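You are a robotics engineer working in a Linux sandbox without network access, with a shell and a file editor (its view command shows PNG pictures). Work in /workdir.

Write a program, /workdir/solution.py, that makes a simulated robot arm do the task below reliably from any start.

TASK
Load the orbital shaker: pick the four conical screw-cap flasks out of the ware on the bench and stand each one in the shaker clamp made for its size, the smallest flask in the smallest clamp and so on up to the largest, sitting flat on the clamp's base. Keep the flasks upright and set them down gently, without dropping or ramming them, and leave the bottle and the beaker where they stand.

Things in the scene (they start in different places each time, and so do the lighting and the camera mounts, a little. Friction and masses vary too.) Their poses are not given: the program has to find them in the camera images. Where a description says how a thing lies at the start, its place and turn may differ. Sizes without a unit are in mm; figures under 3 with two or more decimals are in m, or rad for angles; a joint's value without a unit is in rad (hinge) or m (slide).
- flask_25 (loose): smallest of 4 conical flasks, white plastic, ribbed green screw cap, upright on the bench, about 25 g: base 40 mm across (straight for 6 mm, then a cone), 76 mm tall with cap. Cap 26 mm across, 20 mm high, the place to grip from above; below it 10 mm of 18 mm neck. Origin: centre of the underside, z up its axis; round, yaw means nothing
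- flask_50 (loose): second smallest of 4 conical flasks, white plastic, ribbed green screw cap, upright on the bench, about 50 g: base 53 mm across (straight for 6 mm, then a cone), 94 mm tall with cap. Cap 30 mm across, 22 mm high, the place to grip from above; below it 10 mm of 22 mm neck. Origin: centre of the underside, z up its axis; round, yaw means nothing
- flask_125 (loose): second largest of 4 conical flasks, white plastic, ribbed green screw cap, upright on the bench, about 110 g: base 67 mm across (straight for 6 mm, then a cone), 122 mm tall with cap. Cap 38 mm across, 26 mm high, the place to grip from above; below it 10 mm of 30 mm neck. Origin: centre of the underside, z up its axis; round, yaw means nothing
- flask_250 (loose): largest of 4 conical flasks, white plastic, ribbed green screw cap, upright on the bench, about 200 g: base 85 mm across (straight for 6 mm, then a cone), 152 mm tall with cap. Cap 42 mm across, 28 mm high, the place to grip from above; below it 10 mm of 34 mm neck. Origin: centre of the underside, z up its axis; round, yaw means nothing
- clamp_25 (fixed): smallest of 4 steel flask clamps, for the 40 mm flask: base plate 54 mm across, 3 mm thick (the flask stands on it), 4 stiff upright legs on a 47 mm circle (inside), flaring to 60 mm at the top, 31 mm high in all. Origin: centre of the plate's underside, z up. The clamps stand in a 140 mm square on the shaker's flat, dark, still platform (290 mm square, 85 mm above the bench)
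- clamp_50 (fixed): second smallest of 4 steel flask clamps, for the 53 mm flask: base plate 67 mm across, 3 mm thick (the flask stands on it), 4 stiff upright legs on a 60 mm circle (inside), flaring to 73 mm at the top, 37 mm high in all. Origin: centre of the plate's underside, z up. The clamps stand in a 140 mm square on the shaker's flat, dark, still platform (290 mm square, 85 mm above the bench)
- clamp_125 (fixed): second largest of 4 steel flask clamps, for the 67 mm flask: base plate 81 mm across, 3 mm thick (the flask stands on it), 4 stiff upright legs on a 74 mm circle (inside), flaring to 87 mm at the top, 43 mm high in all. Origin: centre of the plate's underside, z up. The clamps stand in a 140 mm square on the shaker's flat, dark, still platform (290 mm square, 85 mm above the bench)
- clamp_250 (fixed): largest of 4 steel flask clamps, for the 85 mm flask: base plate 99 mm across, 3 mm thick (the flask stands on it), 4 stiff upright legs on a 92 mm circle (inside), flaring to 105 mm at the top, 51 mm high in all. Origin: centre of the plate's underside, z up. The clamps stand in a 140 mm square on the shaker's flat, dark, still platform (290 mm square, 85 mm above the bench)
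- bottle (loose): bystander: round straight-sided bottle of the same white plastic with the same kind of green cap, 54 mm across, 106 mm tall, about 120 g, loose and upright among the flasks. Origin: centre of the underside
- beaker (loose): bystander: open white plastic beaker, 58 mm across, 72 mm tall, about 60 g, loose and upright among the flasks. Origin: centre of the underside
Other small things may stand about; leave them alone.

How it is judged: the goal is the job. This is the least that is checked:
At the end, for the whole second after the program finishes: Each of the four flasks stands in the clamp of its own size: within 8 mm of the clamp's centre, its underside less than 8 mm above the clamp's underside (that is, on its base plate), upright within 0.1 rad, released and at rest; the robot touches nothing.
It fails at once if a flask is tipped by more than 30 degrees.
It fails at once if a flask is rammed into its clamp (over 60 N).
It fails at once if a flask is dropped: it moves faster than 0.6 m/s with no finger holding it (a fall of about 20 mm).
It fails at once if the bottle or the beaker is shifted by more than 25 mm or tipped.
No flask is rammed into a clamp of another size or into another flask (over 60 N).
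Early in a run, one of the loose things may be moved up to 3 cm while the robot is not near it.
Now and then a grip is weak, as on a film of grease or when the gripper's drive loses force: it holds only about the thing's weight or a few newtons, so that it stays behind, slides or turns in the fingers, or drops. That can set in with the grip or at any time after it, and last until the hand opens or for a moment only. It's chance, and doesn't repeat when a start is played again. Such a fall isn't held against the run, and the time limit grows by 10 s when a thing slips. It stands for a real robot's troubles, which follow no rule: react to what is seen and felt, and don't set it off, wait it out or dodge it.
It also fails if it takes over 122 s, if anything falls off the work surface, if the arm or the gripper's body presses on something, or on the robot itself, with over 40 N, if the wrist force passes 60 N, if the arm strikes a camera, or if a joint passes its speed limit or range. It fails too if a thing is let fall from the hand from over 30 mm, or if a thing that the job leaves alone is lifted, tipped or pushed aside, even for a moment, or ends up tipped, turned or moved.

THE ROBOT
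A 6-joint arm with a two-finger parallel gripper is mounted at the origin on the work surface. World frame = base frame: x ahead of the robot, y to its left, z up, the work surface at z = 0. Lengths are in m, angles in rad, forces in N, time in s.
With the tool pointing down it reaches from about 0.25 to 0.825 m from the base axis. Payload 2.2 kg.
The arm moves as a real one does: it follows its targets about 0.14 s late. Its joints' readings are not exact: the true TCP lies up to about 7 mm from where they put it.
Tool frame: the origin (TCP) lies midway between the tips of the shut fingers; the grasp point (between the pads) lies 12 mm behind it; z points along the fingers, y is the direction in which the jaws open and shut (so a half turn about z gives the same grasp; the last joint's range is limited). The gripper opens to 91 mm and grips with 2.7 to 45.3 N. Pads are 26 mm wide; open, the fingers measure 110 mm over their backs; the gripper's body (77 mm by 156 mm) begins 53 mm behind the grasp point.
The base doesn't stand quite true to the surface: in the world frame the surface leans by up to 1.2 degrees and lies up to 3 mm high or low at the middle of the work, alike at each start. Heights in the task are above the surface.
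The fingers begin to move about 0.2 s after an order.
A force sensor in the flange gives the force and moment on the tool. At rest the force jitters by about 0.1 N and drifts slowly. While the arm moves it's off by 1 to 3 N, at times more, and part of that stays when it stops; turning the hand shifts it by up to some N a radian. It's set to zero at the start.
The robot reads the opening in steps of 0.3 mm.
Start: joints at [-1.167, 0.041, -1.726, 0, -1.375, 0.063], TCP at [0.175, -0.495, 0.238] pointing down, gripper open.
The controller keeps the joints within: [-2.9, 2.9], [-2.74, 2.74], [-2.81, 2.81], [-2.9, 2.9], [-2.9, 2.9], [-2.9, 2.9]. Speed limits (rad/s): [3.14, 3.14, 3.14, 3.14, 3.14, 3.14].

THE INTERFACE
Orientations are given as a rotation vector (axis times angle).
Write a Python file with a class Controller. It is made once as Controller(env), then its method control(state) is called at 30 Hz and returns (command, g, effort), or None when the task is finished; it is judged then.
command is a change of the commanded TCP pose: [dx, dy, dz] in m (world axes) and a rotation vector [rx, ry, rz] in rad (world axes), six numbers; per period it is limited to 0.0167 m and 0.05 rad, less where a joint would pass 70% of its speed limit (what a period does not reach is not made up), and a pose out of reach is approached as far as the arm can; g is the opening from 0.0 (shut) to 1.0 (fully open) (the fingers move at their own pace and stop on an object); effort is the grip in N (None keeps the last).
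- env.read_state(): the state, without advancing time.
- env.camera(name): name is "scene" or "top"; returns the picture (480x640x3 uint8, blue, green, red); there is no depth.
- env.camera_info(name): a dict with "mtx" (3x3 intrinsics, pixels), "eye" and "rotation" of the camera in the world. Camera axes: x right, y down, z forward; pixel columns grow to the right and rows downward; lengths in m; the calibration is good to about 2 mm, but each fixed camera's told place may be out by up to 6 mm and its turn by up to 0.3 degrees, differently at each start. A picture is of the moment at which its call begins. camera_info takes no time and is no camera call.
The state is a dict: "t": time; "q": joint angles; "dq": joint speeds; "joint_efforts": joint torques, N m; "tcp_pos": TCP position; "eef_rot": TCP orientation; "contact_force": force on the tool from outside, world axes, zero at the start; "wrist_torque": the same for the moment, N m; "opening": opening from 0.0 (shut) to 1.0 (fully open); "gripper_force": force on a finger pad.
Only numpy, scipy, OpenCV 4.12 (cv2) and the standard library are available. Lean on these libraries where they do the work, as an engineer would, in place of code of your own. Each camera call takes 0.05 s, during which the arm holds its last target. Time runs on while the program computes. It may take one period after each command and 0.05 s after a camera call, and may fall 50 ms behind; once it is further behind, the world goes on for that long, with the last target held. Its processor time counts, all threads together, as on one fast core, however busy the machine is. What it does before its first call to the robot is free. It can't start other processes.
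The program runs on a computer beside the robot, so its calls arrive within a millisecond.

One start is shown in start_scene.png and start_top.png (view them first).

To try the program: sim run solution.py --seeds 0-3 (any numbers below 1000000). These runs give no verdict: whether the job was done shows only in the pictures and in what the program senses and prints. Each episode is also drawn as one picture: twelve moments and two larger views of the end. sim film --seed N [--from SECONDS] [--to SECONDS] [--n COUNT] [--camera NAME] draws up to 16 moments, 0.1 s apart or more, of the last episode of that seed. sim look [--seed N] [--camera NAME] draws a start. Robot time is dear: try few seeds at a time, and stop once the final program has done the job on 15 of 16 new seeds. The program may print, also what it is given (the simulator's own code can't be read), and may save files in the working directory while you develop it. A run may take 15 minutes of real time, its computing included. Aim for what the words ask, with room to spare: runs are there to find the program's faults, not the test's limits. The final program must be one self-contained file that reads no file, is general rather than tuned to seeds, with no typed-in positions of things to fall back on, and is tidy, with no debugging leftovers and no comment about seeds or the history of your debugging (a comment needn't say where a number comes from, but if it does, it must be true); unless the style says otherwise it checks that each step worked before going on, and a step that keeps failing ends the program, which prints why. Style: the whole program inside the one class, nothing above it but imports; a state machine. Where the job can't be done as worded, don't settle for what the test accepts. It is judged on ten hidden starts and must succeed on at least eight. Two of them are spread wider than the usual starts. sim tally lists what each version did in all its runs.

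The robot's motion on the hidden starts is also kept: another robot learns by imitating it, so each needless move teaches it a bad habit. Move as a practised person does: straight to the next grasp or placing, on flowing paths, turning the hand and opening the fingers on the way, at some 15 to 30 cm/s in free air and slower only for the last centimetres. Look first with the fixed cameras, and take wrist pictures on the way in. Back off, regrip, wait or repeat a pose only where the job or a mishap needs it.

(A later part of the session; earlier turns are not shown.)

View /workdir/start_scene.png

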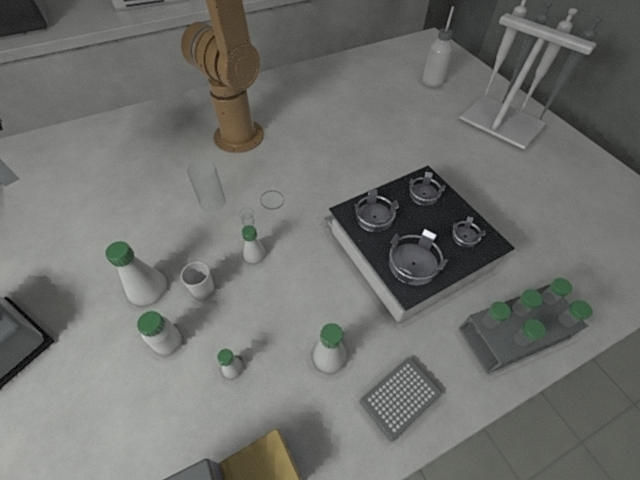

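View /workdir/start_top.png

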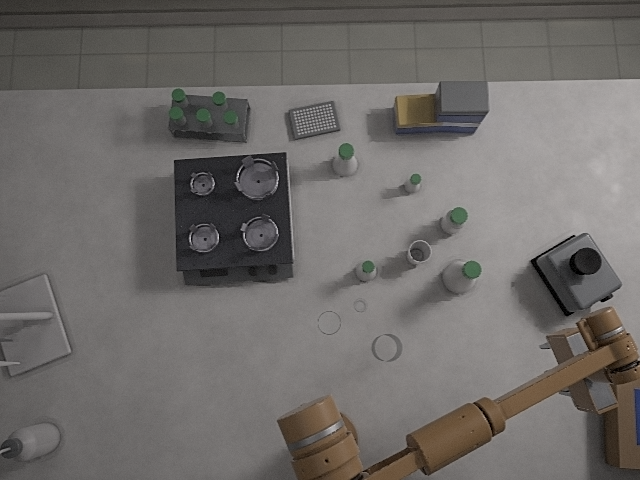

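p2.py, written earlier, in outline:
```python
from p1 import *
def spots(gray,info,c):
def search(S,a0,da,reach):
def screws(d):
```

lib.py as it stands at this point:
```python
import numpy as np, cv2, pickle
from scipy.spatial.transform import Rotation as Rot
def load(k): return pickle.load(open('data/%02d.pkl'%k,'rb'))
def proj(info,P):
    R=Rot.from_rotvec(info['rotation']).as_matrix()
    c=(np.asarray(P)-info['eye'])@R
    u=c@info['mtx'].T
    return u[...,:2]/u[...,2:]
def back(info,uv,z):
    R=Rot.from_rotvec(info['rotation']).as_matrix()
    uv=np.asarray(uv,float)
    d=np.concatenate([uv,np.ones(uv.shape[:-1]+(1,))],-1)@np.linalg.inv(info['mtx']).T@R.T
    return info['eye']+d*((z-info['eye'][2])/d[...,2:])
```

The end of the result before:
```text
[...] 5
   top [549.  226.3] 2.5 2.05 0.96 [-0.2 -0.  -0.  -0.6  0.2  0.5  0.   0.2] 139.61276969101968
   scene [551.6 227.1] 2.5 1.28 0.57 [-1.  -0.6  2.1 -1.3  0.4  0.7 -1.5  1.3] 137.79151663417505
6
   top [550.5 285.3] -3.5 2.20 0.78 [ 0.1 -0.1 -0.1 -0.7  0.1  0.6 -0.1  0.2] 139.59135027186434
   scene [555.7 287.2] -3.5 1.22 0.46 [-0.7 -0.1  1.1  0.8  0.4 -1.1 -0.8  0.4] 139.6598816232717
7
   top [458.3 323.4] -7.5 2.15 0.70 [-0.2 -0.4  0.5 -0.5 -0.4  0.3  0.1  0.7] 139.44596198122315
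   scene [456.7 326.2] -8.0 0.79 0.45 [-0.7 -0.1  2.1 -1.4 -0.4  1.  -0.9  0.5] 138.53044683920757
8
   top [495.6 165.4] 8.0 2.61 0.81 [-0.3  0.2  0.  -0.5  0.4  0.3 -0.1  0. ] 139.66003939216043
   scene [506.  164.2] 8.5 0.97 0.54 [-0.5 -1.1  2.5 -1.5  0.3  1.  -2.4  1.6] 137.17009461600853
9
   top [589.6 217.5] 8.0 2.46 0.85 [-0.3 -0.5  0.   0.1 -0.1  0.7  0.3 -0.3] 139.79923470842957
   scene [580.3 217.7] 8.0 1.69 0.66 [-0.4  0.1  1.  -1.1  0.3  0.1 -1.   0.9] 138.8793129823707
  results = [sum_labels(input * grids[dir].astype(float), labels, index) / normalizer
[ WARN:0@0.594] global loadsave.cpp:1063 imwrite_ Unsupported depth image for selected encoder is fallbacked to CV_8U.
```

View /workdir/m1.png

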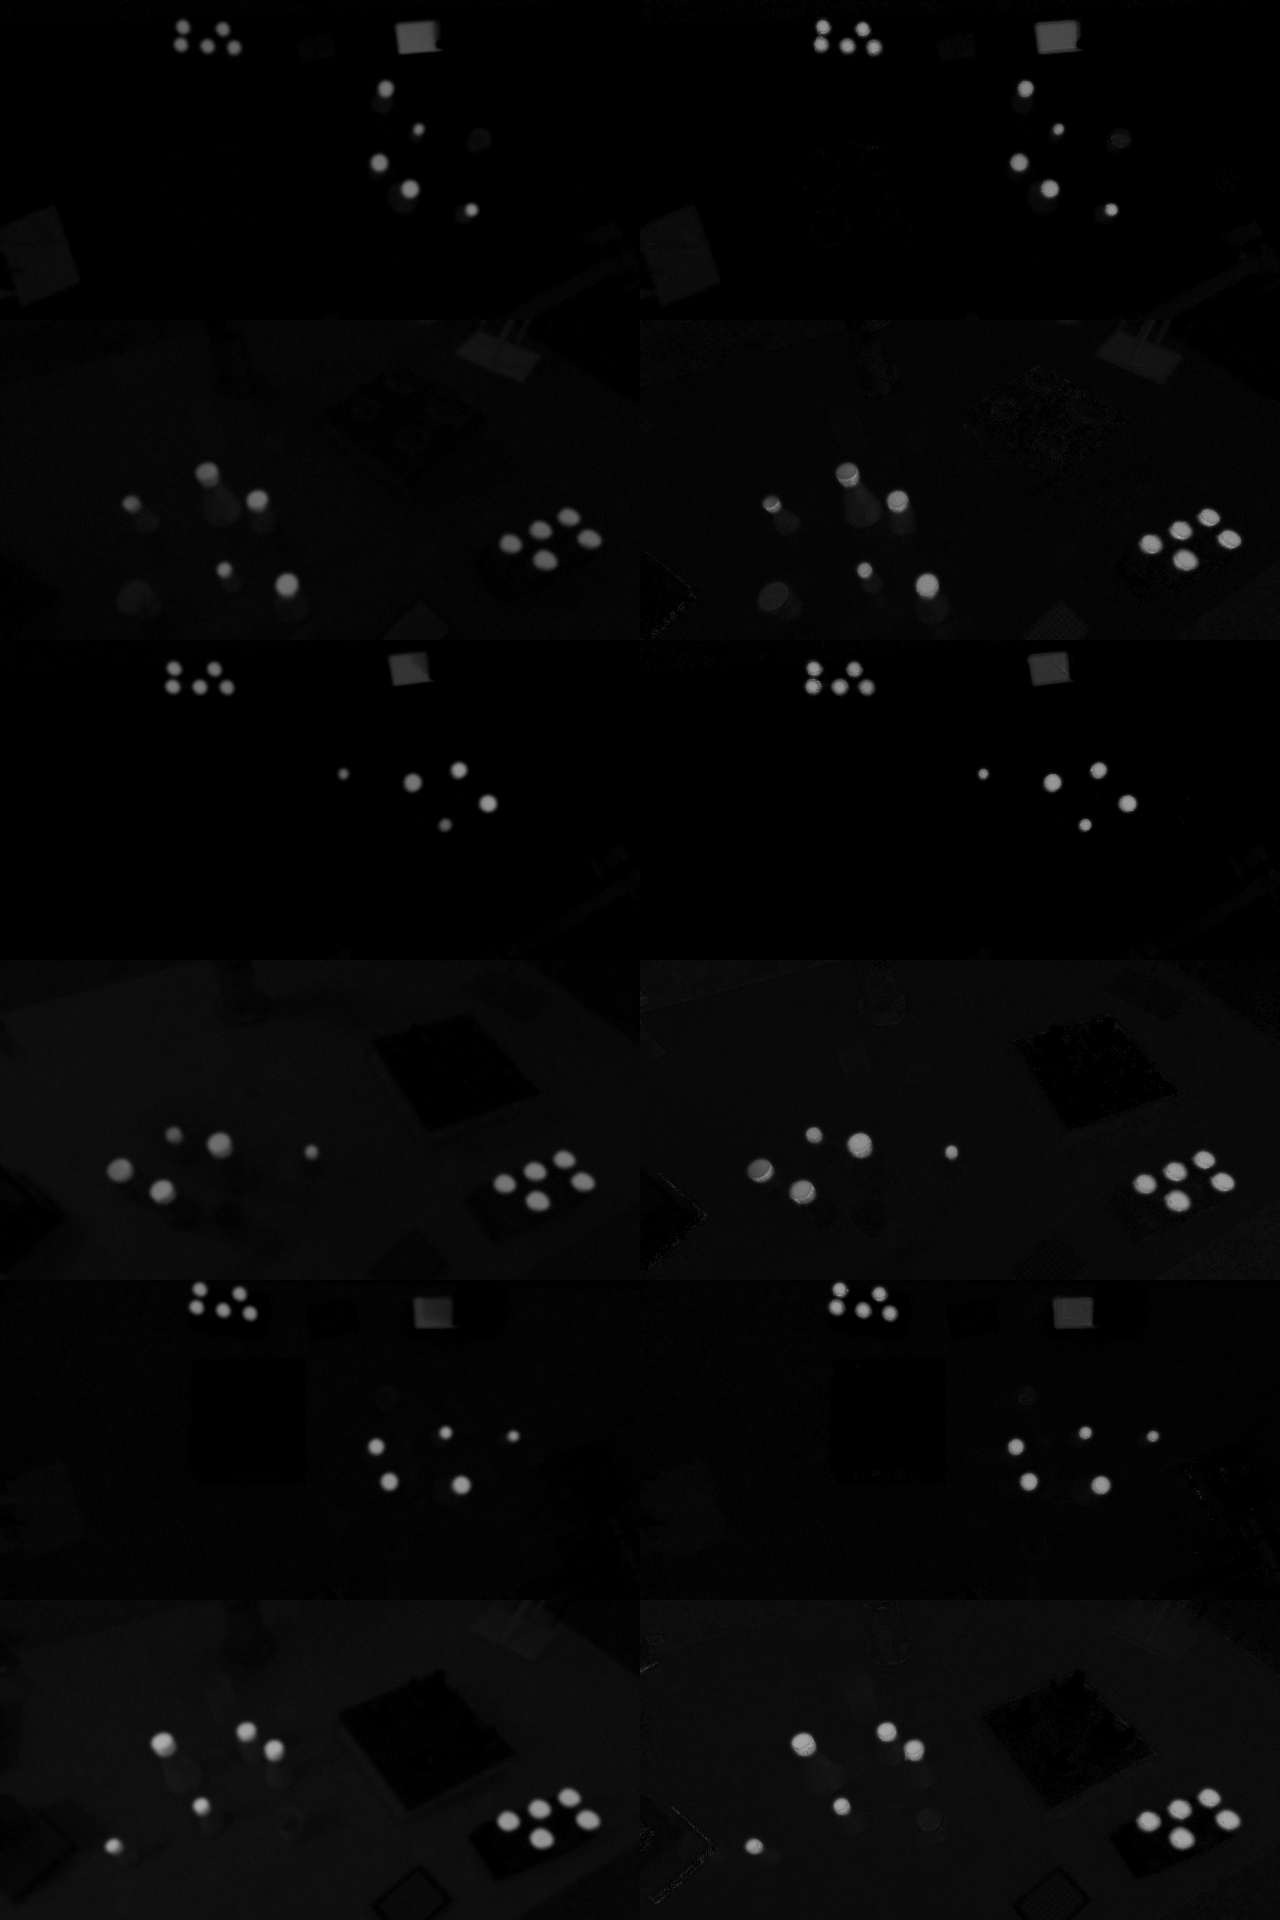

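```bash
cd /workdir; cat > p3.py <<'E'
from p2 import *
def green(img):
    f=img.astype('f');return f[...,1]-np.maximum(f[...,0],f[...,2])
def blobs(img):
    G=cv2.GaussianBlur(green(img),(0,0),.7)
    n,lab,st,ce=cv2.connectedComponentsWithStats((G>13).astype('u1'))
    out=[]
    for i in range(1,n):
        if st[i,4]<25: continue
        m=lab==i;pk=np.percentile(G[m],75)
        w=np.clip((G/pk-.3)/.4,0,1)*cv2.dilate(m.astype('u1'),np.ones((3,3)))
        M=cv2.moments(w);out.append((M['m10']/M['m00'],M['m01']/M['m00'],M['m00'],pk))
    return np.array(out)
def tri(i1,u1,i2,u2):
    A=np.zeros((3,3));b=np.zeros(3);L=[]
    for i,u in((i1,u1),(i2,u2)):
        d=back(i,u,0)-i['eye'];d/=np.linalg.norm(d);M=np.eye(3)-np.outer(d,d);A+=M;b+=M@i['eye'];L.append((M,i['eye']))
    p=np.linalg.solve(A,b);return p,sum(np.linalg.norm(M@(p-e)) for M,e in L)
def sil(info,p,r,h):
    a=np.linspace(0,2*np.pi,48);c=np.c_[r*np.cos(a),r*np.sin(a),a*0]
    H=cv2.convexHull(proj(info,np.r_[p+c+[0,0,h/2],p+c-[0,0,h/2]]).astype('f'));return cv2.contourArea(H)
if __name__=='__main__':
  np.set_printoptions(precision=1,suppress=True,linewidth=200)
  for k in range(10):
    d=load(k);print(k);T=blobs(d['top'][0]);S=blobs(d['scene'][0]);R=[]
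    for t in T:
        c=[(tri(d['top_info'],t[:2],d['scene_info'],s[:2]),s) for s in S]
        c=[x for x in c if .03<x[0][0][2]<.18]
        if not c: print('none',t);continue
        (p,e),s=min(c,key=lambda x:x[0][1])
        dia=[2*op.brentq(lambda r:sil(d[n+'_info'],p,r,r*1.4)-a,.002,.06) for n,a in(('top',t[2]),('scene',s[2]))]
        R.append(np.r_[p*1e3,e*1e3,np.array(dia)*1e3,t[3],s[3]])
    R=np.array(R);R=R[np.argsort(R[:,2])];print(R[R[:,0]<700]); print('  tubes',R[R[:,0]>=700].mean(0))
E
python p3.py
```

```text
0
[[ 576.4 -236.5   53.9   11.    25.5   23.9   22.9   22.5]
 [ 358.5 -351.2   74.    12.3   27.7   25.5   27.    18. ]
 [ 483.9 -124.8   84.4    9.5   39.5   36.    25.9   24. ]
 [ 675.3 -150.6   97.2    8.8   36.    34.4   25.3   24.8]
 [ 406.5 -191.2  131.1   10.1   38.9   35.    27.8   19.4]]
  tubes [833.6 319.5  93.4   1.2  30.   28.8  21.9  21.1]
1
[[ 551.4 -314.9   83.9    3.7   23.8   24.    25.7   24.4]
 [ 555.6  -72.5   98.4    4.8   27.1   28.2   25.8   23.5]
 [ 660.3 -250.9  116.1    3.9   36.    36.9   29.4   25.8]
 [ 554.1 -451.8  131.9    3.4   32.6   31.2   30.7   29.2]
 [ 434.2 -267.2  154.8    4.2   37.5   36.4   28.9   26.1]]
  tubes [842.6 308.6 103.    4.1  30.   30.6  25.2  24.4]
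2
[[ 541.7 -395.9   75.1    7.    22.3   22.3   23.7   25.7]
 [ 502.  -227.7   90.8    5.7   26.1   25.3   24.8   24. ]
 [ 608.1 -341.   105.1    6.1   35.3   35.8   27.5   27.2]
 [ 582.7  -28.8  116.4    3.6   33.3   33.    26.7   25.8]
 [ 585.5 -142.3  146.9    4.8   36.4   36.3   27.5   26.3]]
  tubes [829.6 307.4 113.7   1.1  29.3  29.6  24.5  26.2]
3
[[ 562.1  -48.6   65.2    1.4   23.7   24.2   19.3   20.4]
 [ 404.7 -289.3   83.1    4.3   26.4   26.5   19.3   17.9]
 [ 447.1 -400.1   96.5    4.    36.2   37.2   31.1   21.2]
 [ 534.6 -335.2  112.1    4.    33.7   33.7   30.    26.4]
 [ 506.3 -211.   140.1    2.8   37.7   37.2   25.6   24. ]]
  tubes [833.2 305.3 111.    0.5  30.2  29.5  24.2  25.8]
4
[[ 544.  -119.    79.6    2.9   23.    23.6   22.6   23.5]
 [ 508.  -451.4   96.7    8.3   25.8   25.5   22.4   24.3]
 [ 614.8 -210.   112.2    4.5   35.7   35.2   25.9   27.2]
 [ 352.4 -384.7  118.3    7.6   32.7   31.9   25.5   25.9]
 [ 664.2 -107.7  157.2    1.9   36.2   36.2   25.2   26. ]]
  tubes [842.4 306.4 107.6   5.4  29.6  29.8  21.8  23.8]
5
[[ 508.  -451.    71.9    6.5   24.4   23.3   27.4   33.3]
 [ 509.9 -274.8   88.5    5.9   27.8   27.    30.    35.7]
 [ 381.2 -132.3   96.5    4.7   39.2   35.8   31.7   35.4]
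 [ 465.3  -98.3  112.5    4.    35.5   34.9   31.4   36.1]
 [ 371.2 -299.4  141.1    6.1   38.4   37.2   32.7   36.7]]
  tubes [834.2 303.2 115.6   0.6  30.   29.5  28.1  33.5]
6
[[ 569.3 -117.6   65.1    2.5   22.9   25.3   20.6   26.7]
 [ 655.3 -269.1   84.8    1.6   26.5   27.6   22.5   31.9]
 [ 422.1 -374.4   94.6    1.3   36.8   36.4   23.    33.3]
 [ 599.1 -350.2  112.5    1.3   32.7   33.8   23.9   34.8]
 [ 464.7 -137.3  136.9    1.4   37.7   39.2   23.5   29.6]]
  tubes [835.  309.  111.4   4.4  29.3  30.   24.3  30.3]
7
[[ 550.7 -281.4   82.6    3.    24.3   23.6   25.4   27. ]
 [ 486.6 -461.4  100.7    3.4   27.5   26.    24.8   29.7]
 [ 676.8 -122.2  112.2    0.8   36.5   37.4   29.4   28.3]
 [ 490.   -89.5  121.     1.6   34.6   34.2   28.5   26.9]
 [ 581.5 -160.4  153.7    1.7   37.1   37.1   29.6   28.4]]
  tubes [832.8 306.1 117.4   1.5  30.1  29.6  25.1  26.2]
8
[[ 602.9 -341.4   64.9    4.3   24.2   23.7   25.8   30.3]
 [ 545.5 -447.8   82.3    4.2   27.2   27.    26.6   32.5]
 [ 386.5 -442.8   92.3    3.9   37.8   35.1   28.8   33.4]
 [ 657.2  -83.2  109.     4.3   34.3   35.2   29.7   29.8]
 [ 457.6 -218.   135.7    4.2   38.2   37.1   30.6   30.8]]
  tubes [831.  301.6 121.    2.7  29.8  29.4  25.9  24.7]
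9
[[ 398.9 -176.2   78.2    0.8   24.    24.1   26.5   29.2]
 [ 613.6 -216.4  102.1    0.    27.    26.4   31.    35.6]
 [ 426.9 -338.   109.8    0.8   37.    34.1   34.2   38. ]
 [ 543.3 -331.3  127.4    1.7   33.6   32.5   33.5   36.1]
 [ 667.5 -133.6  159.6    1.4   37.3   35.8   32.1   36.7]]
  tubes [841.4 307.9 108.1   4.5  30.9  30.   25.6  33.1]
```

```bash
cd /workdir; cat > t1.py <<'E'
import numpy as np, cv2, pickle
from scipy.spatial.transform import Rotation as Rot
class Controller:
    def __init__(s, env):
        s.env=env; s.gen=None; s.log=[]; s.pics=[]
    def pic(s,tag):
        s.pics.append((tag,s.env.read_state(),s.env.camera('scene'),s.env.camera('top')))
    def move(s,p,yaw,T):
        p0=s.p.copy();R0=s.R;R1=Rot.from_euler('z',yaw)*Rot.from_rotvec([0,np.pi,0]);w=(R1*R0.inv()).as_rotvec()
        n=int(T*30);u0=0
        for i in range(1,n+1):
            u=i/n;u=u**3*(10-15*u+6*u*u)
            s.p=p0+(np.array(p)-p0)*u
            yield np.r_[(np.array(p)-p0)*(u-u0),w*(u-u0)];u0=u
        s.R=R1
    def wait(s,T):
        for i in range(int(T*30)): yield np.zeros(6)
    def run(s):
        s.p=s.st['tcp_pos'].copy();s.R=Rot.from_rotvec(s.st['eef_rot']);s.g=.8;s.e=30
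        s.pic('start')
        f=np.array([.4015,-.1985]); c=np.array([.428,.288])+[.070*(.974-.225),.070*(.974+.225)]
        yield from s.move([*f,.24],0,2.2); yield from s.wait(.4); s.pic('high')
        yield from s.move([*f,.175],0,.7); yield from s.wait(.4); s.pic('above')
        yield from s.move([*f,.124],0,.8); yield from s.wait(.4); s.pic('around')
        s.g=0; yield from s.wait(1.2); s.pic('grip')
        yield from s.move([*f,.30],0,1.3); yield from s.wait(.4); s.pic('lift')
        yield from s.move([*c,.28],-.85,2.6); yield from s.wait(.6); s.pic('hover')
        yield from s.move([*c,.28],0,1.2); yield from s.wait(.6); s.pic('hover0')
        for i in range(100):
            if i==3: F0=s.st['contact_force']
            if i>3 and np.linalg.norm(s.st['contact_force']-F0)>8: break
            s.p[2]-=.001; yield np.array([0,0,-.001,0,0,0])
        yield from s.wait(.5); s.pic('down')
        s.g=.8; yield from s.wait(1); s.pic('open')
        pickle.dump((s.log,s.pics),open('t1.pkl','wb'))
    def control(s, st):
        s.st=st
        if s.gen is None: s.gen=s.run()
        c=next(s.gen,None)
        if c is None: return None
        s.log.append((st,s.p.copy(),s.g))
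        return c,s.g,s.e
E
sim run t1.py --seeds 0
cat > v1.py <<'E'
from lib import *
np.set_printoptions(precision=2,suppress=True,linewidth=200)
log,pics=pickle.load(open('t1.pkl','rb'));d=load(0)
T=[]
for tag,st,a,b in pics[1:9]:
    r=[]
    for n,im in(('scene',a),('top',b)):
        u=proj(d[n+'_info'],st['tcp_pos']);x=cv2.getRectSubPix(im,(120,120),tuple(u));x=cv2.resize(x,None,fx=4,fy=4,interpolation=cv2.INTER_CUBIC);x=cv2.convertScaleAbs(x,alpha=1.5)
        cv2.circle(x,(240,240),3,(0,0,255),-1);cv2.putText(x,tag,(5,20),0,.7,(0,0,255),2);r.append(x)
    T.append(np.vstack(r))
cv2.imwrite('m1.png',np.vstack([np.hstack(T[:4]),np.hstack(T[4:])]))
for i,(st,p,g) in enumerate(log):
    if i%4==0: print('%.2f'%st['t'],p*1e3,(st['tcp_pos']-p)*1e3,st['contact_force'],st['wrist_torque'],g,'%.1f %.1f'%(st['opening']*91,st['gripper_force']),st['q'][5].round(2))
E
python v1.py
```

View /workdir/m1.png

```text
seed 0: ran (19.93 s)
  peaks (forces smoothed over 0.04 s; joint_speed as a share of its limit): {'wrist_N': 1.0, 'joint_speed': 0.7}
seed 0 drawn, picture: /workdir/pics/film_11_0.png
1 run
0.00 [ 175.37 -494.41  237.64] [-0.01 -0.01 -0.  ] [0. 0. 0.] [-0. -0.  0.] 0.8 91.1 0.0 0.06
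0.23 [ 176.23 -493.27  237.65] [-0.88 -1.14 -0.01] [-0.03 -0.02 -0.09] [0. 0. 0.] 0.8 91.1 0.0 0.06
0.37 [ 179.98 -488.36  237.69] [-4.48 -6.    0.6 ] [-0.57  0.42 -0.  ] [-0.    0.02  0.  ] 0.8 87.3 0.0 0.07
0.50 [ 187.94 -477.96  237.77] [ -9.04 -13.85   2.68] [-0.15 -0.37  0.35] [-0.04  0.01  0.  ] 0.8 75.1 0.0 0.11
0.63 [ 200.61 -461.37  237.9 ] [-14.85 -21.46   2.56] [-0.42  0.5  -0.77] [-0.02  0.01  0.01] 0.8 72.9 0.0 0.18
0.77 [ 217.86 -438.8   238.08] [-20.61 -29.33   2.49] [-1.47 -1.17  1.7 ] [-0.02 -0.    0.01] 0.8 72.9 0.0 0.31
0.90 [ 239.01 -411.12  238.3 ] [-25.47 -36.49   2.51] [ 0.51 -1.97 -0.48] [-0.04 -0.03  0.  ] 0.8 72.9 0.0 0.5
1.03 [ 262.98 -379.76  238.55] [-28.8  -42.26   2.57] [ 2.68 -0.42  1.15] [-0.06 -0.05 -0.  ] 0.8 72.9 0.0 0.73
1.17 [ 288.43 -346.46  238.82] [-30.64 -45.49   2.64] [ 4.   -2.5  -1.26] [-0.06 -0.09  0.  ] 0.8 72.9 0.0 1.0
1.30 [ 313.88 -313.16  239.09] [-30.81 -46.04   2.7 ] [ 1.92 -3.44 -0.62] [-0.1  -0.11  0.  ] 0.8 72.9 0.0 1.28
1.43 [ 337.85 -281.79  239.34] [-29.2  -44.07   2.76] [ 5.16 -5.63 -0.86] [-0.13 -0.14  0.02] 0.8 72.9 0.0 1.57
1.57 [ 359.   -254.12  239.56] [-25.91 -39.72   2.8 ] [ 3.78 -5.1  -0.05] [-0.16 -0.15  0.02] 0.8 72.9 0.0 1.86
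1.70 [ 376.25 -231.54  239.74] [-21.24 -33.38   2.82] [ 5.05 -6.2  -0.25] [-0.2  -0.16  0.03] 0.8 72.9 0.0 2.12
1.83 [ 388.92 -214.96  239.87] [-16.72 -25.12   2.67] [ 4.76 -6.77 -0.26] [-0.21 -0.15  0.04] 0.8 72.9 0.0 2.35
1.97 [ 396.87 -204.55  239.95] [-12.83 -16.05   1.15] [ 5.7  -8.72 -0.43] [-0.23 -0.15  0.05] 0.8 72.9 0.0 2.51
2.10 [ 400.63 -199.64  239.99] [-8.37 -8.24 -0.07] [ 4.07 -8.19  0.39] [-0.25 -0.14  0.06] 0.8 72.9 0.0 2.63
2.23 [ 401.49 -198.51  240.  ] [-4.27 -2.79  0.08] [ 3.93 -8.13 -0.12] [-0.25 -0.13  0.06] 0.8 72.9 0.0 2.69
2.37 [ 401.5 -198.5  240. ] [-1.72 -0.69  0.43] [ 3.68 -8.67 -0.79] [-0.28 -0.13  0.06] 0.8 72.9 0.0 2.71
2.50 [ 401.5 -198.5  240. ] [-0.66 -0.44  0.66] [ 3.79 -8.8  -0.35] [-0.28 -0.12  0.06] 0.8 72.9 0.0 2.72
2.63 [ 401.5 -198.5  240. ] [-0.23 -0.39  0.66] [ 3.95 -8.67 -0.28] [-0.28 -0.13  0.06] 0.8 72.9 0.0 2.72
2.87 [ 401.5  -198.5   238.49] [ 0.07 -0.27  2.22] [ 3.87 -8.9  -0.31] [-0.28 -0.12  0.06] 0.8 72.9 0.0 2.72
3.00 [ 401.5  -198.5   226.36] [ 0.11 -0.22 14.03] [ 3.98 -9.28 -0.2 ] [-0.27 -0.13  0.06] 0.8 72.9 0.0 2.72
3.13 [ 401.5 -198.5  204.6] [ 3.07 -1.39 30.56] [ 4.17 -8.82  0.8 ] [-0.29 -0.16  0.07] 0.8 72.9 0.0 2.72
3.27 [ 401.5  -198.5   184.41] [ 1.94 -0.92 29.53] [ 4.5  -8.79  0.68] [-0.27 -0.12  0.06] 0.8 72.9 0.0 2.72
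3.40 [ 401.5  -198.5   175.48] [ 1.04 -0.55 17.21] [ 3.51 -9.25  0.17] [-0.27 -0.12  0.07] 0.8 72.9 0.0 2.72
3.53 [ 401.5 -198.5  175. ] [ 0.29 -0.25  4.83] [ 4.63 -8.37 -1.46] [-0.27 -0.12  0.06] 0.8 72.9 0.0 2.72
3.67 [ 401.5 -198.5  175. ] [ 0.26 -0.57  1.81] [ 4.13 -8.79 -0.51] [-0.28 -0.13  0.07] 0.8 72.9 0.0 2.72
3.80 [ 401.5 -198.5  175. ] [ 0.39 -0.62  1.44] [ 4.17 -8.74 -0.25] [-0.28 -0.13  0.06] 0.8 72.9 0.0 2.72
4.03 [ 401.5  -198.5   174.74] [ 0.18 -0.53  1.31] [ 3.84 -8.49 -0.02] [-0.27 -0.13  0.06] 0.8 72.9 0.0 2.72
4.17 [ 401.5  -198.5   169.72] [ 0.21 -0.54  6.08] [ 3.84 -8.82  0.03] [-0.27 -0.12  0.06] 0.8 72.9 0.0 2.72
4.30 [ 401.5  -198.5   157.32] [ 0.44 -0.64 14.68] [ 4.41 -8.86  0.43] [-0.27 -0.14  0.06] 0.8 72.9 0.0 2.72
4.43 [ 401.5  -198.5   141.68] [ 0.37 -0.61 19.7 ] [ 3.6  -8.43  0.18] [-0.27 -0.14  0.06] 0.8 72.9 0.0 2.72
4.57 [ 401.5  -198.5   129.28] [ 0.   -0.46 17.13] [ 4.77 -8.4  -0.72] [-0.28 -0.13  0.06] 0.8 72.9 0.0 2.72
4.70 [ 401.5  -198.5   124.26] [-0.36 -0.31  8.86] [ 3.85 -9.33 -0.01] [-0.27 -0.13  0.06] 0.8 72.9 0.0 2.72
4.83 [ 401.5 -198.5  124. ] [-0.38 -0.3   2.27] [ 4.15 -8.74 -0.56] [-0.27 -0.14  0.06] 0.8 72.9 0.0 2.72
4.97 [ 401.5 -198.5  124. ] [ 0.03 -0.46  1.06] [ 4.18 -8.56 -0.07] [-0.28 -0.12  0.07] 0.8 72.9 0.0 2.72
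5.10 [ 401.5 -198.5  124. ] [ 0.23 -0.54  1.06] [ 3.96 -8.67 -0.32] [-0.27 -0.13  0.06] 0.8 72.9 0.0 2.72
5.33 [ 401.5 -198.5  124. ] [ 0.25 -0.55  1.06] [ 3.94 -8.75  0.01] [-0.28 -0.13  0.06] 0 72.9 0.0 2.72
5.47 [ 401.5 -198.5  124. ] [ 0.25 -0.55  1.06] [ 4.   -8.57 -0.12] [-0.28 -0.12  0.06] 0 72.9 0.0 2.72
5.60 [ 401.5 -198.5  124. ] [ 0.25 -0.55  1.06] [ 3.86 -8.93 -0.27] [-0.27 -0.12  0.06] 0 66.0 0.0 2.72
5.73 [ 401.5 -198.5  124. ] [ 0.25 -0.55  1.06] [ 4.05 -8.68  0.16] [-0.28 -0.12  0.06] 0 51.6 0.0 2.72
5.87 [ 401.5 -198.5  124. ] [ 0.25 -0.55  1.06] [ 3.98 -8.63 -0.02] [-0.28 -0.12  0.06] 0 36.9 0.0 2.72
6.00 [ 401.5 -198.5  124. ] [ 0.25 -0.55  1.06] [ 4.22 -8.66 -0.03] [-0.27 -0.13  0.06] 0 22.2 0.0 2.72
6.13 [ 401.5 -198.5  124. ] [-0.24 -0.35  0.57] [ 3.8  -8.67 -0.31] [-0.27 -0.12  0.06] 0 7.5 0.0 2.72
6.27 [ 401.5 -198.5  124. ] [-0.42 -0.28  0.4 ] [ 4.25 -8.88 -0.21] [-0.27 -0.13  0.07] 0 0.6 0.0 2.72
6.40 [ 401.5 -198.5  124. ] [-0.42 -0.28  0.4 ] [ 4.18 -8.74 -0.27] [-0.28 -0.14  0.06] 0 0.3 0.0 2.72
6.63 [ 401.5  -198.5   124.22] [-0.42 -0.28  0.16] [ 4.2  -8.52 -0.  ] [-0.28 -0.14  0.06] 0 0.3 0.0 2.72
6.77 [ 401.5  -198.5   129.02] [-0.48 -0.25 -4.88] [ 4.29 -8.62 -0.21] [-0.27 -0.14  0.06] 0 0.3 0.0 2.72
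6.90 [ 401.5  -198.5   143.43] [ -1.47   0.15 -19.14] [ 3.92 -8.91  0.53] [-0.29 -0.14  0.06] 0 0.3 0.0 2.72
7.03 [ 401.5  -198.5   167.87] [ -4.35   1.32 -33.96] [ 4.68 -9.6  -0.88] [-0.27 -0.13  0.07] 0 0.3 0.0 2.72
7.17 [ 401.5  -198.5   199.36] [ -2.18   0.43 -41.2 ] [ 4.41 -7.13  1.32] [-0.27 -0.15  0.07] 0 0.3 0.0 2.72
7.30 [ 401.5  -198.5   232.92] [ -1.69   0.23 -45.38] [ 4.01 -8.74 -1.14] [-0.29 -0.13  0.07] 0 0.3 0.0 2.72
7.43 [ 401.5  -198.5   263.06] [ -1.2    0.02 -42.72] [ 3.73 -7.59 -0.26] [-0.28 -0.14  0.06] 0 0.3 0.0 2.72
7.57 [ 401.5  -198.5   285.17] [ -0.77  -0.16 -33.72] [ 4.53 -8.17 -1.13] [-0.28 -0.14  0.06] 0 0.3 0.0 2.72
7.70 [ 401.5  -198.5   296.97] [ -0.51  -0.26 -21.04] [ 3.96 -8.09 -0.84] [-0.28 -0.14  0.07] 0 0.3 0.0 2.72
7.83 [ 401.5  -198.5   299.97] [-0.29 -0.36 -8.33] [ 4.26 -8.13  0.24] [-0.27 -0.14  0.06] 0 0.3 0.0 2.72
7.97 [ 401.5 -198.5  300. ] [-0.09 -0.44 -1.67] [ 3.96 -8.71 -0.12] [-0.28 -0.13  0.06] 0 0.3 0.0 2.72
8.10 [ 401.5 -198.5  300. ] [-0.2  -0.39 -0.28] [ 4.44 -8.25 -0.16] [-0.27 -0.13  0.06] 0 0.3 0.0 2.72
8.23 [ 401.5 -198.5  300. ] [-0.15 -0.41  0.2 ] [ 4.24 -8.56 -0.1 ] [-0.28 -0.13  0.06] 0 0.3 0.0 2.72
8.47 [ 401.54 -198.19  299.99] [-0.05 -0.77  0.68] [ 3.89 -8.71 -0.14] [-0.28 -0.13  0.06] 0 0.3 0.0 2.72
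8.60 [ 402.   -194.91  299.87] [-0.46 -3.95  0.94] [ 4.17 -8.94 -0.46] [-0.29 -0.13  0.06] 0 0.3 0.0 2.72
8.73 [ 403.27 -185.69  299.55] [ -0.77 -10.85   2.17] [ 4.78 -8.85  0.01] [-0.29 -0.13  0.06] 0 0.3 0.0 2.73
8.87 [ 405.62 -168.73  298.96] [ -0.23 -20.68   5.43] [ 3.63 -9.35 -0.61] [-0.32 -0.14  0.06] 0 0.3 0.0 2.76
9.00 [ 409.15 -143.24  298.06] [ -1.07 -31.39   6.47] [  3.68 -10.45   0.8 ] [-0.33 -0.11  0.06] 0 0.3 0.0 2.81
9.13 [ 413.84 -109.31  296.87] [ -4.09 -46.64   6.77] [ 4.57 -8.84  0.55] [-0.23 -0.13  0.06] 0 0.3 0.0 2.87
9.27 [419.59 -67.74 295.42] [-12.73 -78.61   5.35] [ 4.92 -9.13  0.04] [-0.3  -0.13  0.06] 0 0.3 0.0 2.89
9.40 [426.21 -19.94 293.74] [ -25.43 -119.62    2.4 ] [ 3.12 -9.45  0.78] [-0.34 -0.12  0.05] 0 0.3 0.0 2.89
9.53 [433.43  32.25 291.91] [ -39.87 -165.86   -1.02] [ 4.51 -9.3  -0.61] [-0.36 -0.12  0.05] 0 0.3 0.0 2.89
9.67 [440.97  86.71 290.  ] [ -54.06 -213.71   -5.6 ] [  4.21 -10.19   0.81] [-0.4  -0.09  0.04] 0 0.3 0.0 2.89
9.80 [448.5  141.18 288.09] [ -68.74 -260.3   -11.71] [ 3.83 -9.24  0.19] [-0.43 -0.09  0.03] 0 0.3 0.0 2.89
9.93 [455.72 193.37 286.26] [ -83.19 -303.87  -19.48] [ 2.73 -8.85 -1.08] [-0.46 -0.04  0.02] 0 0.3 0.0 2.89
10.07 [462.34 241.17 284.58] [ -96.69 -342.73  -28.46] [ 3.8  -8.85 -1.24] [-0.47 -0.03 -0.  ] 0 0.3 0.0 2.89
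10.20 [468.09 282.74 283.13] [-108.57 -375.52  -38.02] [ 2.95 -8.92 -1.03] [-0.5   0.01 -0.02] 0 0.3 0.0 2.89
10.33 [472.78 316.67 281.94] [-118.36 -401.33  -47.43] [  3.95 -10.16  -1.09] [-0.5   0.03 -0.03] 0 0.3 0.0 2.89
10.47 [476.31 342.16 281.04] [-125.61 -419.92  -56.01] [ 4.07 -9.24 -0.44] [-0.52  0.04 -0.04] 0 0.3 0.0 2.89
10.60 [478.66 359.12 280.45] [-130.42 -431.56  -63.29] [  3.78 -10.41  -0.17] [-0.54  0.06 -0.04] 0 0.3 0.0 2.89
10.73 [479.93 368.34 280.13] [-133.28 -437.    -68.59] [  3.45 -10.5   -0.43] [-0.53  0.08 -0.05] 0 0.3 0.0 2.89
10.87 [480.39 371.62 280.01] [-134.58 -438.05  -71.81] [  2.68 -10.33  -0.4 ] [-0.53  0.09 -0.05] 0 0.3 0.0 2.89
11.00 [480.43 371.93 280.  ] [-134.92 -437.39  -73.26] [  3.49 -10.05  -0.85] [-0.54  0.07 -0.05] 0 0.3 0.0 2.89
11.13 [480.43 371.93 280.  ] [-134.92 -437.13  -73.59] [  3.2  -10.46  -0.6 ] [-0.55  0.08 -0.06] 0 0.3 0.0 2.89
11.27 [480.43 371.93 280.  ] [-134.9  -437.09  -73.65] [  3.05 -10.11  -0.55] [-0.55  0.08 -0.06] 0 0.3 0.0 2.89
11.40 [480.43 371.93 280.  ] [-134.92 -437.07  -73.69] [  2.92 -10.25  -0.32] [-0.55  0.09 -0.06] 0 0.3 0.0 2.89
11.53 [480.43 371.93 280.  ] [-134.94 -437.06  -73.71] [  2.89 -10.23  -0.29] [-0.54  0.08 -0.06] 0 0.3 0.0 2.89
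11.77 [480.43 371.93 280.  ] [-134.95 -437.06  -73.72] [  3.05 -10.22  -0.64] [-0.54  0.09 -0.05] 0 0.3 0.0 2.89
11.90 [480.43 371.93 280.  ] [-134.97 -437.14  -73.71] [  3.35 -10.28  -0.61] [-0.55  0.08 -0.06] 0 0.3 0.0 2.89
12.03 [480.43 371.93 280.  ] [-136.32 -436.46  -76.28] [  2.76 -10.65  -1.19] [-0.53  0.1  -0.06] 0 0.3 0.0 2.89
12.17 [480.43 371.93 280.  ] [-137.29 -436.    -77.37] [ 3.34 -9.81 -1.33] [-0.54  0.06 -0.05] 0 0.3 0.0 2.8
12.30 [480.43 371.93 280.  ] [-136.99 -435.6   -76.96] [ 3.47 -8.62 -0.95] [-0.54  0.01 -0.04] 0 0.3 0.0 2.67
12.43 [480.43 371.93 280.  ] [-136.51 -435.86  -76.53] [ 3.76 -7.59 -0.02] [-0.53 -0.06 -0.04] 0 0.3 0.0 2.52
12.57 [480.43 371.93 280.  ] [-136.56 -436.44  -76.62] [ 4.51 -5.33 -0.53] [-0.51 -0.12 -0.04] 0 0.3 0.0 2.38
12.70 [480.43 371.93 280.  ] [-136.47 -436.51  -76.69] [ 4.58 -7.23 -0.49] [-0.48 -0.16 -0.03] 0 0.3 0.0 2.27
12.83 [480.43 371.93 280.  ] [-136.41 -436.48  -76.72] [ 4.32 -5.81 -0.01] [-0.47 -0.19 -0.04] 0 0.3 0.0 2.2
12.97 [480.43 371.93 280.  ] [-136.48 -436.78  -76.02] [ 5.11 -5.87  0.14] [-0.46 -0.18 -0.03] 0 0.3 0.0 2.17
13.10 [480.43 371.93 280.  ] [-135.68 -437.01  -74.7 ] [ 4.96 -4.96 -0.8 ] [-0.45 -0.2  -0.03] 0 0.3 0.0 2.15
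13.23 [480.43 371.93 280.  ] [-135.25 -436.99  -74.12] [ 4.77 -5.33 -0.68] [-0.45 -0.2  -0.03] 0 0.3 0.0 2.15
13.37 [480.43 371.93 280.  ] [-135.05 -436.94  -73.91] [ 4.43 -5.38 -0.56] [-0.45 -0.18 -0.02] 0 0.3 0.0 2.14
13.50 [480.43 371.93 279.  ] [-134.98 -436.95  -72.83] [ 4.34 -5.31 -0.59] [-0.44 -0.19 -0.02] 0 0.3 0.0 2.14
13.73 [480.43 371.93 275.  ] [-134.98 -436.98  -69.  ] [ 4.6  -5.22 -0.38] [-0.44 -0.19 -0.03] 0 0.3 0.0 2.14
13.87 [480.43 371.93 271.  ] [-134.41 -437.23  -66.19] [ 4.04 -5.23 -0.07] [-0.42 -0.18 -0.02] 0 0.3 0.0 2.14
14.00 [480.43 371.93 267.  ] [-132.6  -438.05  -65.12] [ 4.78 -4.85  0.64] [-0.43 -0.21 -0.04] 0 0.3 0.0 2.13
14.13 [480.43 371.93 263.  ] [-133.8  -437.58  -66.87] [ 4.67 -5.17 -0.39] [-0.44 -0.2  -0.03] 0 0.3 0.0 2.13
14.27 [480.43 371.93 259.  ] [-134.53 -437.32  -67.9 ] [ 4.48 -5.97 -0.38] [-0.44 -0.19 -0.03] 0 0.3 0.0 2.13
14.40 [480.43 371.93 255.  ] [-134.82 -437.26  -68.33] [ 5.21 -6.1  -0.41] [-0.45 -0.2  -0.03] 0 0.3 0.0 2.12
14.53 [480.43 371.93 251.  ] [-134.96 -437.26  -68.53] [ 5.1  -5.14  0.1 ] [-0.45 -0.19 -0.03] 0 0.3 0.0 2.12
14.67 [480.43 371.93 247.  ] [-135.05 -437.3   -68.64] [ 4.81 -5.39 -0.14] [-0.44 -0.2  -0.04] 0 0.3 0.0 2.12
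14.80 [480.43 371.93 243.  ] [-135.11 -437.36  -68.7 ] [ 4.75 -5.48  0.07] [-0.44 -0.2  -0.03] 0 0.3 0.0 2.11
14.93 [480.43 371.93 239.  ] [-135.16 -437.43  -68.74] [ 4.81 -5.5  -0.5 ] [-0.44 -0.2  -0.03] 0 0.3 0.0 2.11
15.07 [480.43 371.93 235.  ] [-135.2  -437.51  -68.77] [ 4.52 -5.17  0.13] [-0.44 -0.2  -0.02] 0 0.3 0.0 2.11
15.20 [480.43 371.93 231.  ] [-135.26 -437.6   -68.8 ] [ 4.82 -5.68 -0.16] [-0.45 -0.2  -0.03] 0 0.3 0.0 2.1
15.33 [480.43 371.93 227.  ] [-135.06 -437.22  -68.71] [ 4.48 -5.11 -0.76] [-0.44 -0.2  -0.03] 0 0.3 0.0 2.1
15.47 [480.43 371.93 223.  ] [-135.02 -437.14  -68.7 ] [ 4.66 -5.36 -0.37] [-0.44 -0.19 -0.03] 0 0.3 0.0 2.1
15.60 [480.43 371.93 219.  ] [-134.98 -437.07  -68.68] [ 5.24 -5.92 -0.05] [-0.45 -0.2  -0.03] 0 0.3 0.0 2.09
15.73 [480.43 371.93 215.  ] [-134.96 -437.03  -68.67] [ 5.61 -5.14  0.02] [-0.45 -0.2  -0.03] 0 0.3 0.0 2.09
15.87 [480.43 371.93 211.  ] [-134.95 -437.    -68.67] [ 4.95 -4.84 -0.43] [-0.44 -0.19 -0.03] 0 0.3 0.0 2.09
16.00 [480.43 371.93 207.  ] [-134.94 -436.98  -68.67] [ 4.76 -5.28  0.2 ] [-0.44 -0.2  -0.03] 0 0.3 0.0 2.09
16.13 [480.43 371.93 203.  ] [-134.94 -436.97  -68.67] [ 4.85 -5.37 -0.5 ] [-0.44 -0.19 -0.03] 0 0.3 0.0 2.08
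16.27 [480.43 371.93 199.  ] [-134.94 -436.96  -68.67] [ 4.94 -5.87 -0.13] [-0.44 -0.2  -0.03] 0 0.3 0.0 2.08
16.40 [480.43 371.93 195.  ] [-134.93 -436.95  -68.67] [ 4.07 -5.86 -0.11] [-0.46 -0.2  -0.02] 0 0.3 0.0 2.07
16.53 [480.43 371.93 191.  ] [-134.93 -436.94  -68.67] [ 4.55 -5.07  0.07] [-0.44 -0.2  -0.03] 0 0.3 0.0 2.07
16.67 [480.43 371.93 187.  ] [-134.93 -436.93  -68.67] [ 4.66 -5.04  0.1 ] [-0.44 -0.2  -0.03] 0 0.3 0.0 2.07
16.80 [480.43 371.93 183.  ] [-134.93 -436.92  -68.67] [ 5.13 -5.21 -0.2 ] [-0.44 -0.2  -0.03] 0 0.3 0.0 2.06
16.93 [480.43 371.93 180.  ] [-134.92 -436.91  -69.67] [ 5.39 -5.95 -0.42] [-0.46 -0.2  -0.04] 0 0.3 0.0 2.06
17.07 [480.43 371.93 180.  ] [-135.08 -436.83  -72.97] [ 4.85 -5.7  -0.25] [-0.45 -0.2  -0.03] 0 0.3 0.0 2.06
17.20 [480.43 371.93 180.  ] [-134.99 -436.87  -73.66] [ 4.91 -5.51 -0.13] [-0.44 -0.19 -0.03] 0 0.3 0.0 2.06
17.33 [480.43 371.93 180.  ] [-134.91 -436.91  -73.69] [ 4.74 -5.3  -0.25] [-0.45 -0.2  -0.03] 0 0.3 0.0 2.06
17.57 [480.43 371.93 180.  ] [-134.9  -436.91  -73.69] [ 4.73 -5.32 -0.51] [-0.45 -0.19 -0.03] 0.8 0.3 0.0 2.06
17.70 [480.43 371.93 180.  ] [-134.9  -436.91  -73.69] [ 4.83 -5.37 -0.25] [-0.45 -0.2  -0.03] 0.8 0.3 0.0 2.06
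17.83 [480.43 371.93 180.  ] [-134.9  -436.91  -73.69] [ 4.59 -5.29 -0.37] [-0.45 -0.19 -0.03] 0.8 7.2 0.0 2.06
17.97 [480.43 371.93 180.  ] [-134.9  -436.91  -73.69] [ 4.63 -5.52 -0.27] [-0.44 -0.19 -0.03] 0.8 21.6 0.0 2.06
18.10 [480.43 371.93 180.  ] [-134.9  -436.91  -73.69] [ 4.87 -5.47 -0.29] [-0.45 -0.2  -0.03] 0.8 36.3 0.0 2.06
18.23 [480.43 371.93 180.  ] [-134.9  -436.91  -73.69] [ 4.75 -5.57 -0.16] [-0.45 -0.2  -0.03] 0.8 51.0 0.0 2.06
18.37 [480.43 371.93 180.  ] [-134.9  -436.91  -73.69] [ 4.65 -5.45 -0.19] [-0.45 -0.19 -0.03] 0.8 65.7 0.0 2.06
18.50 [480.43 371.93 180.  ] [-134.9  -436.91  -73.69] [ 4.68 -5.58 -0.15] [-0.45 -0.19 -0.03] 0.8 72.3 0.0 2.06
```

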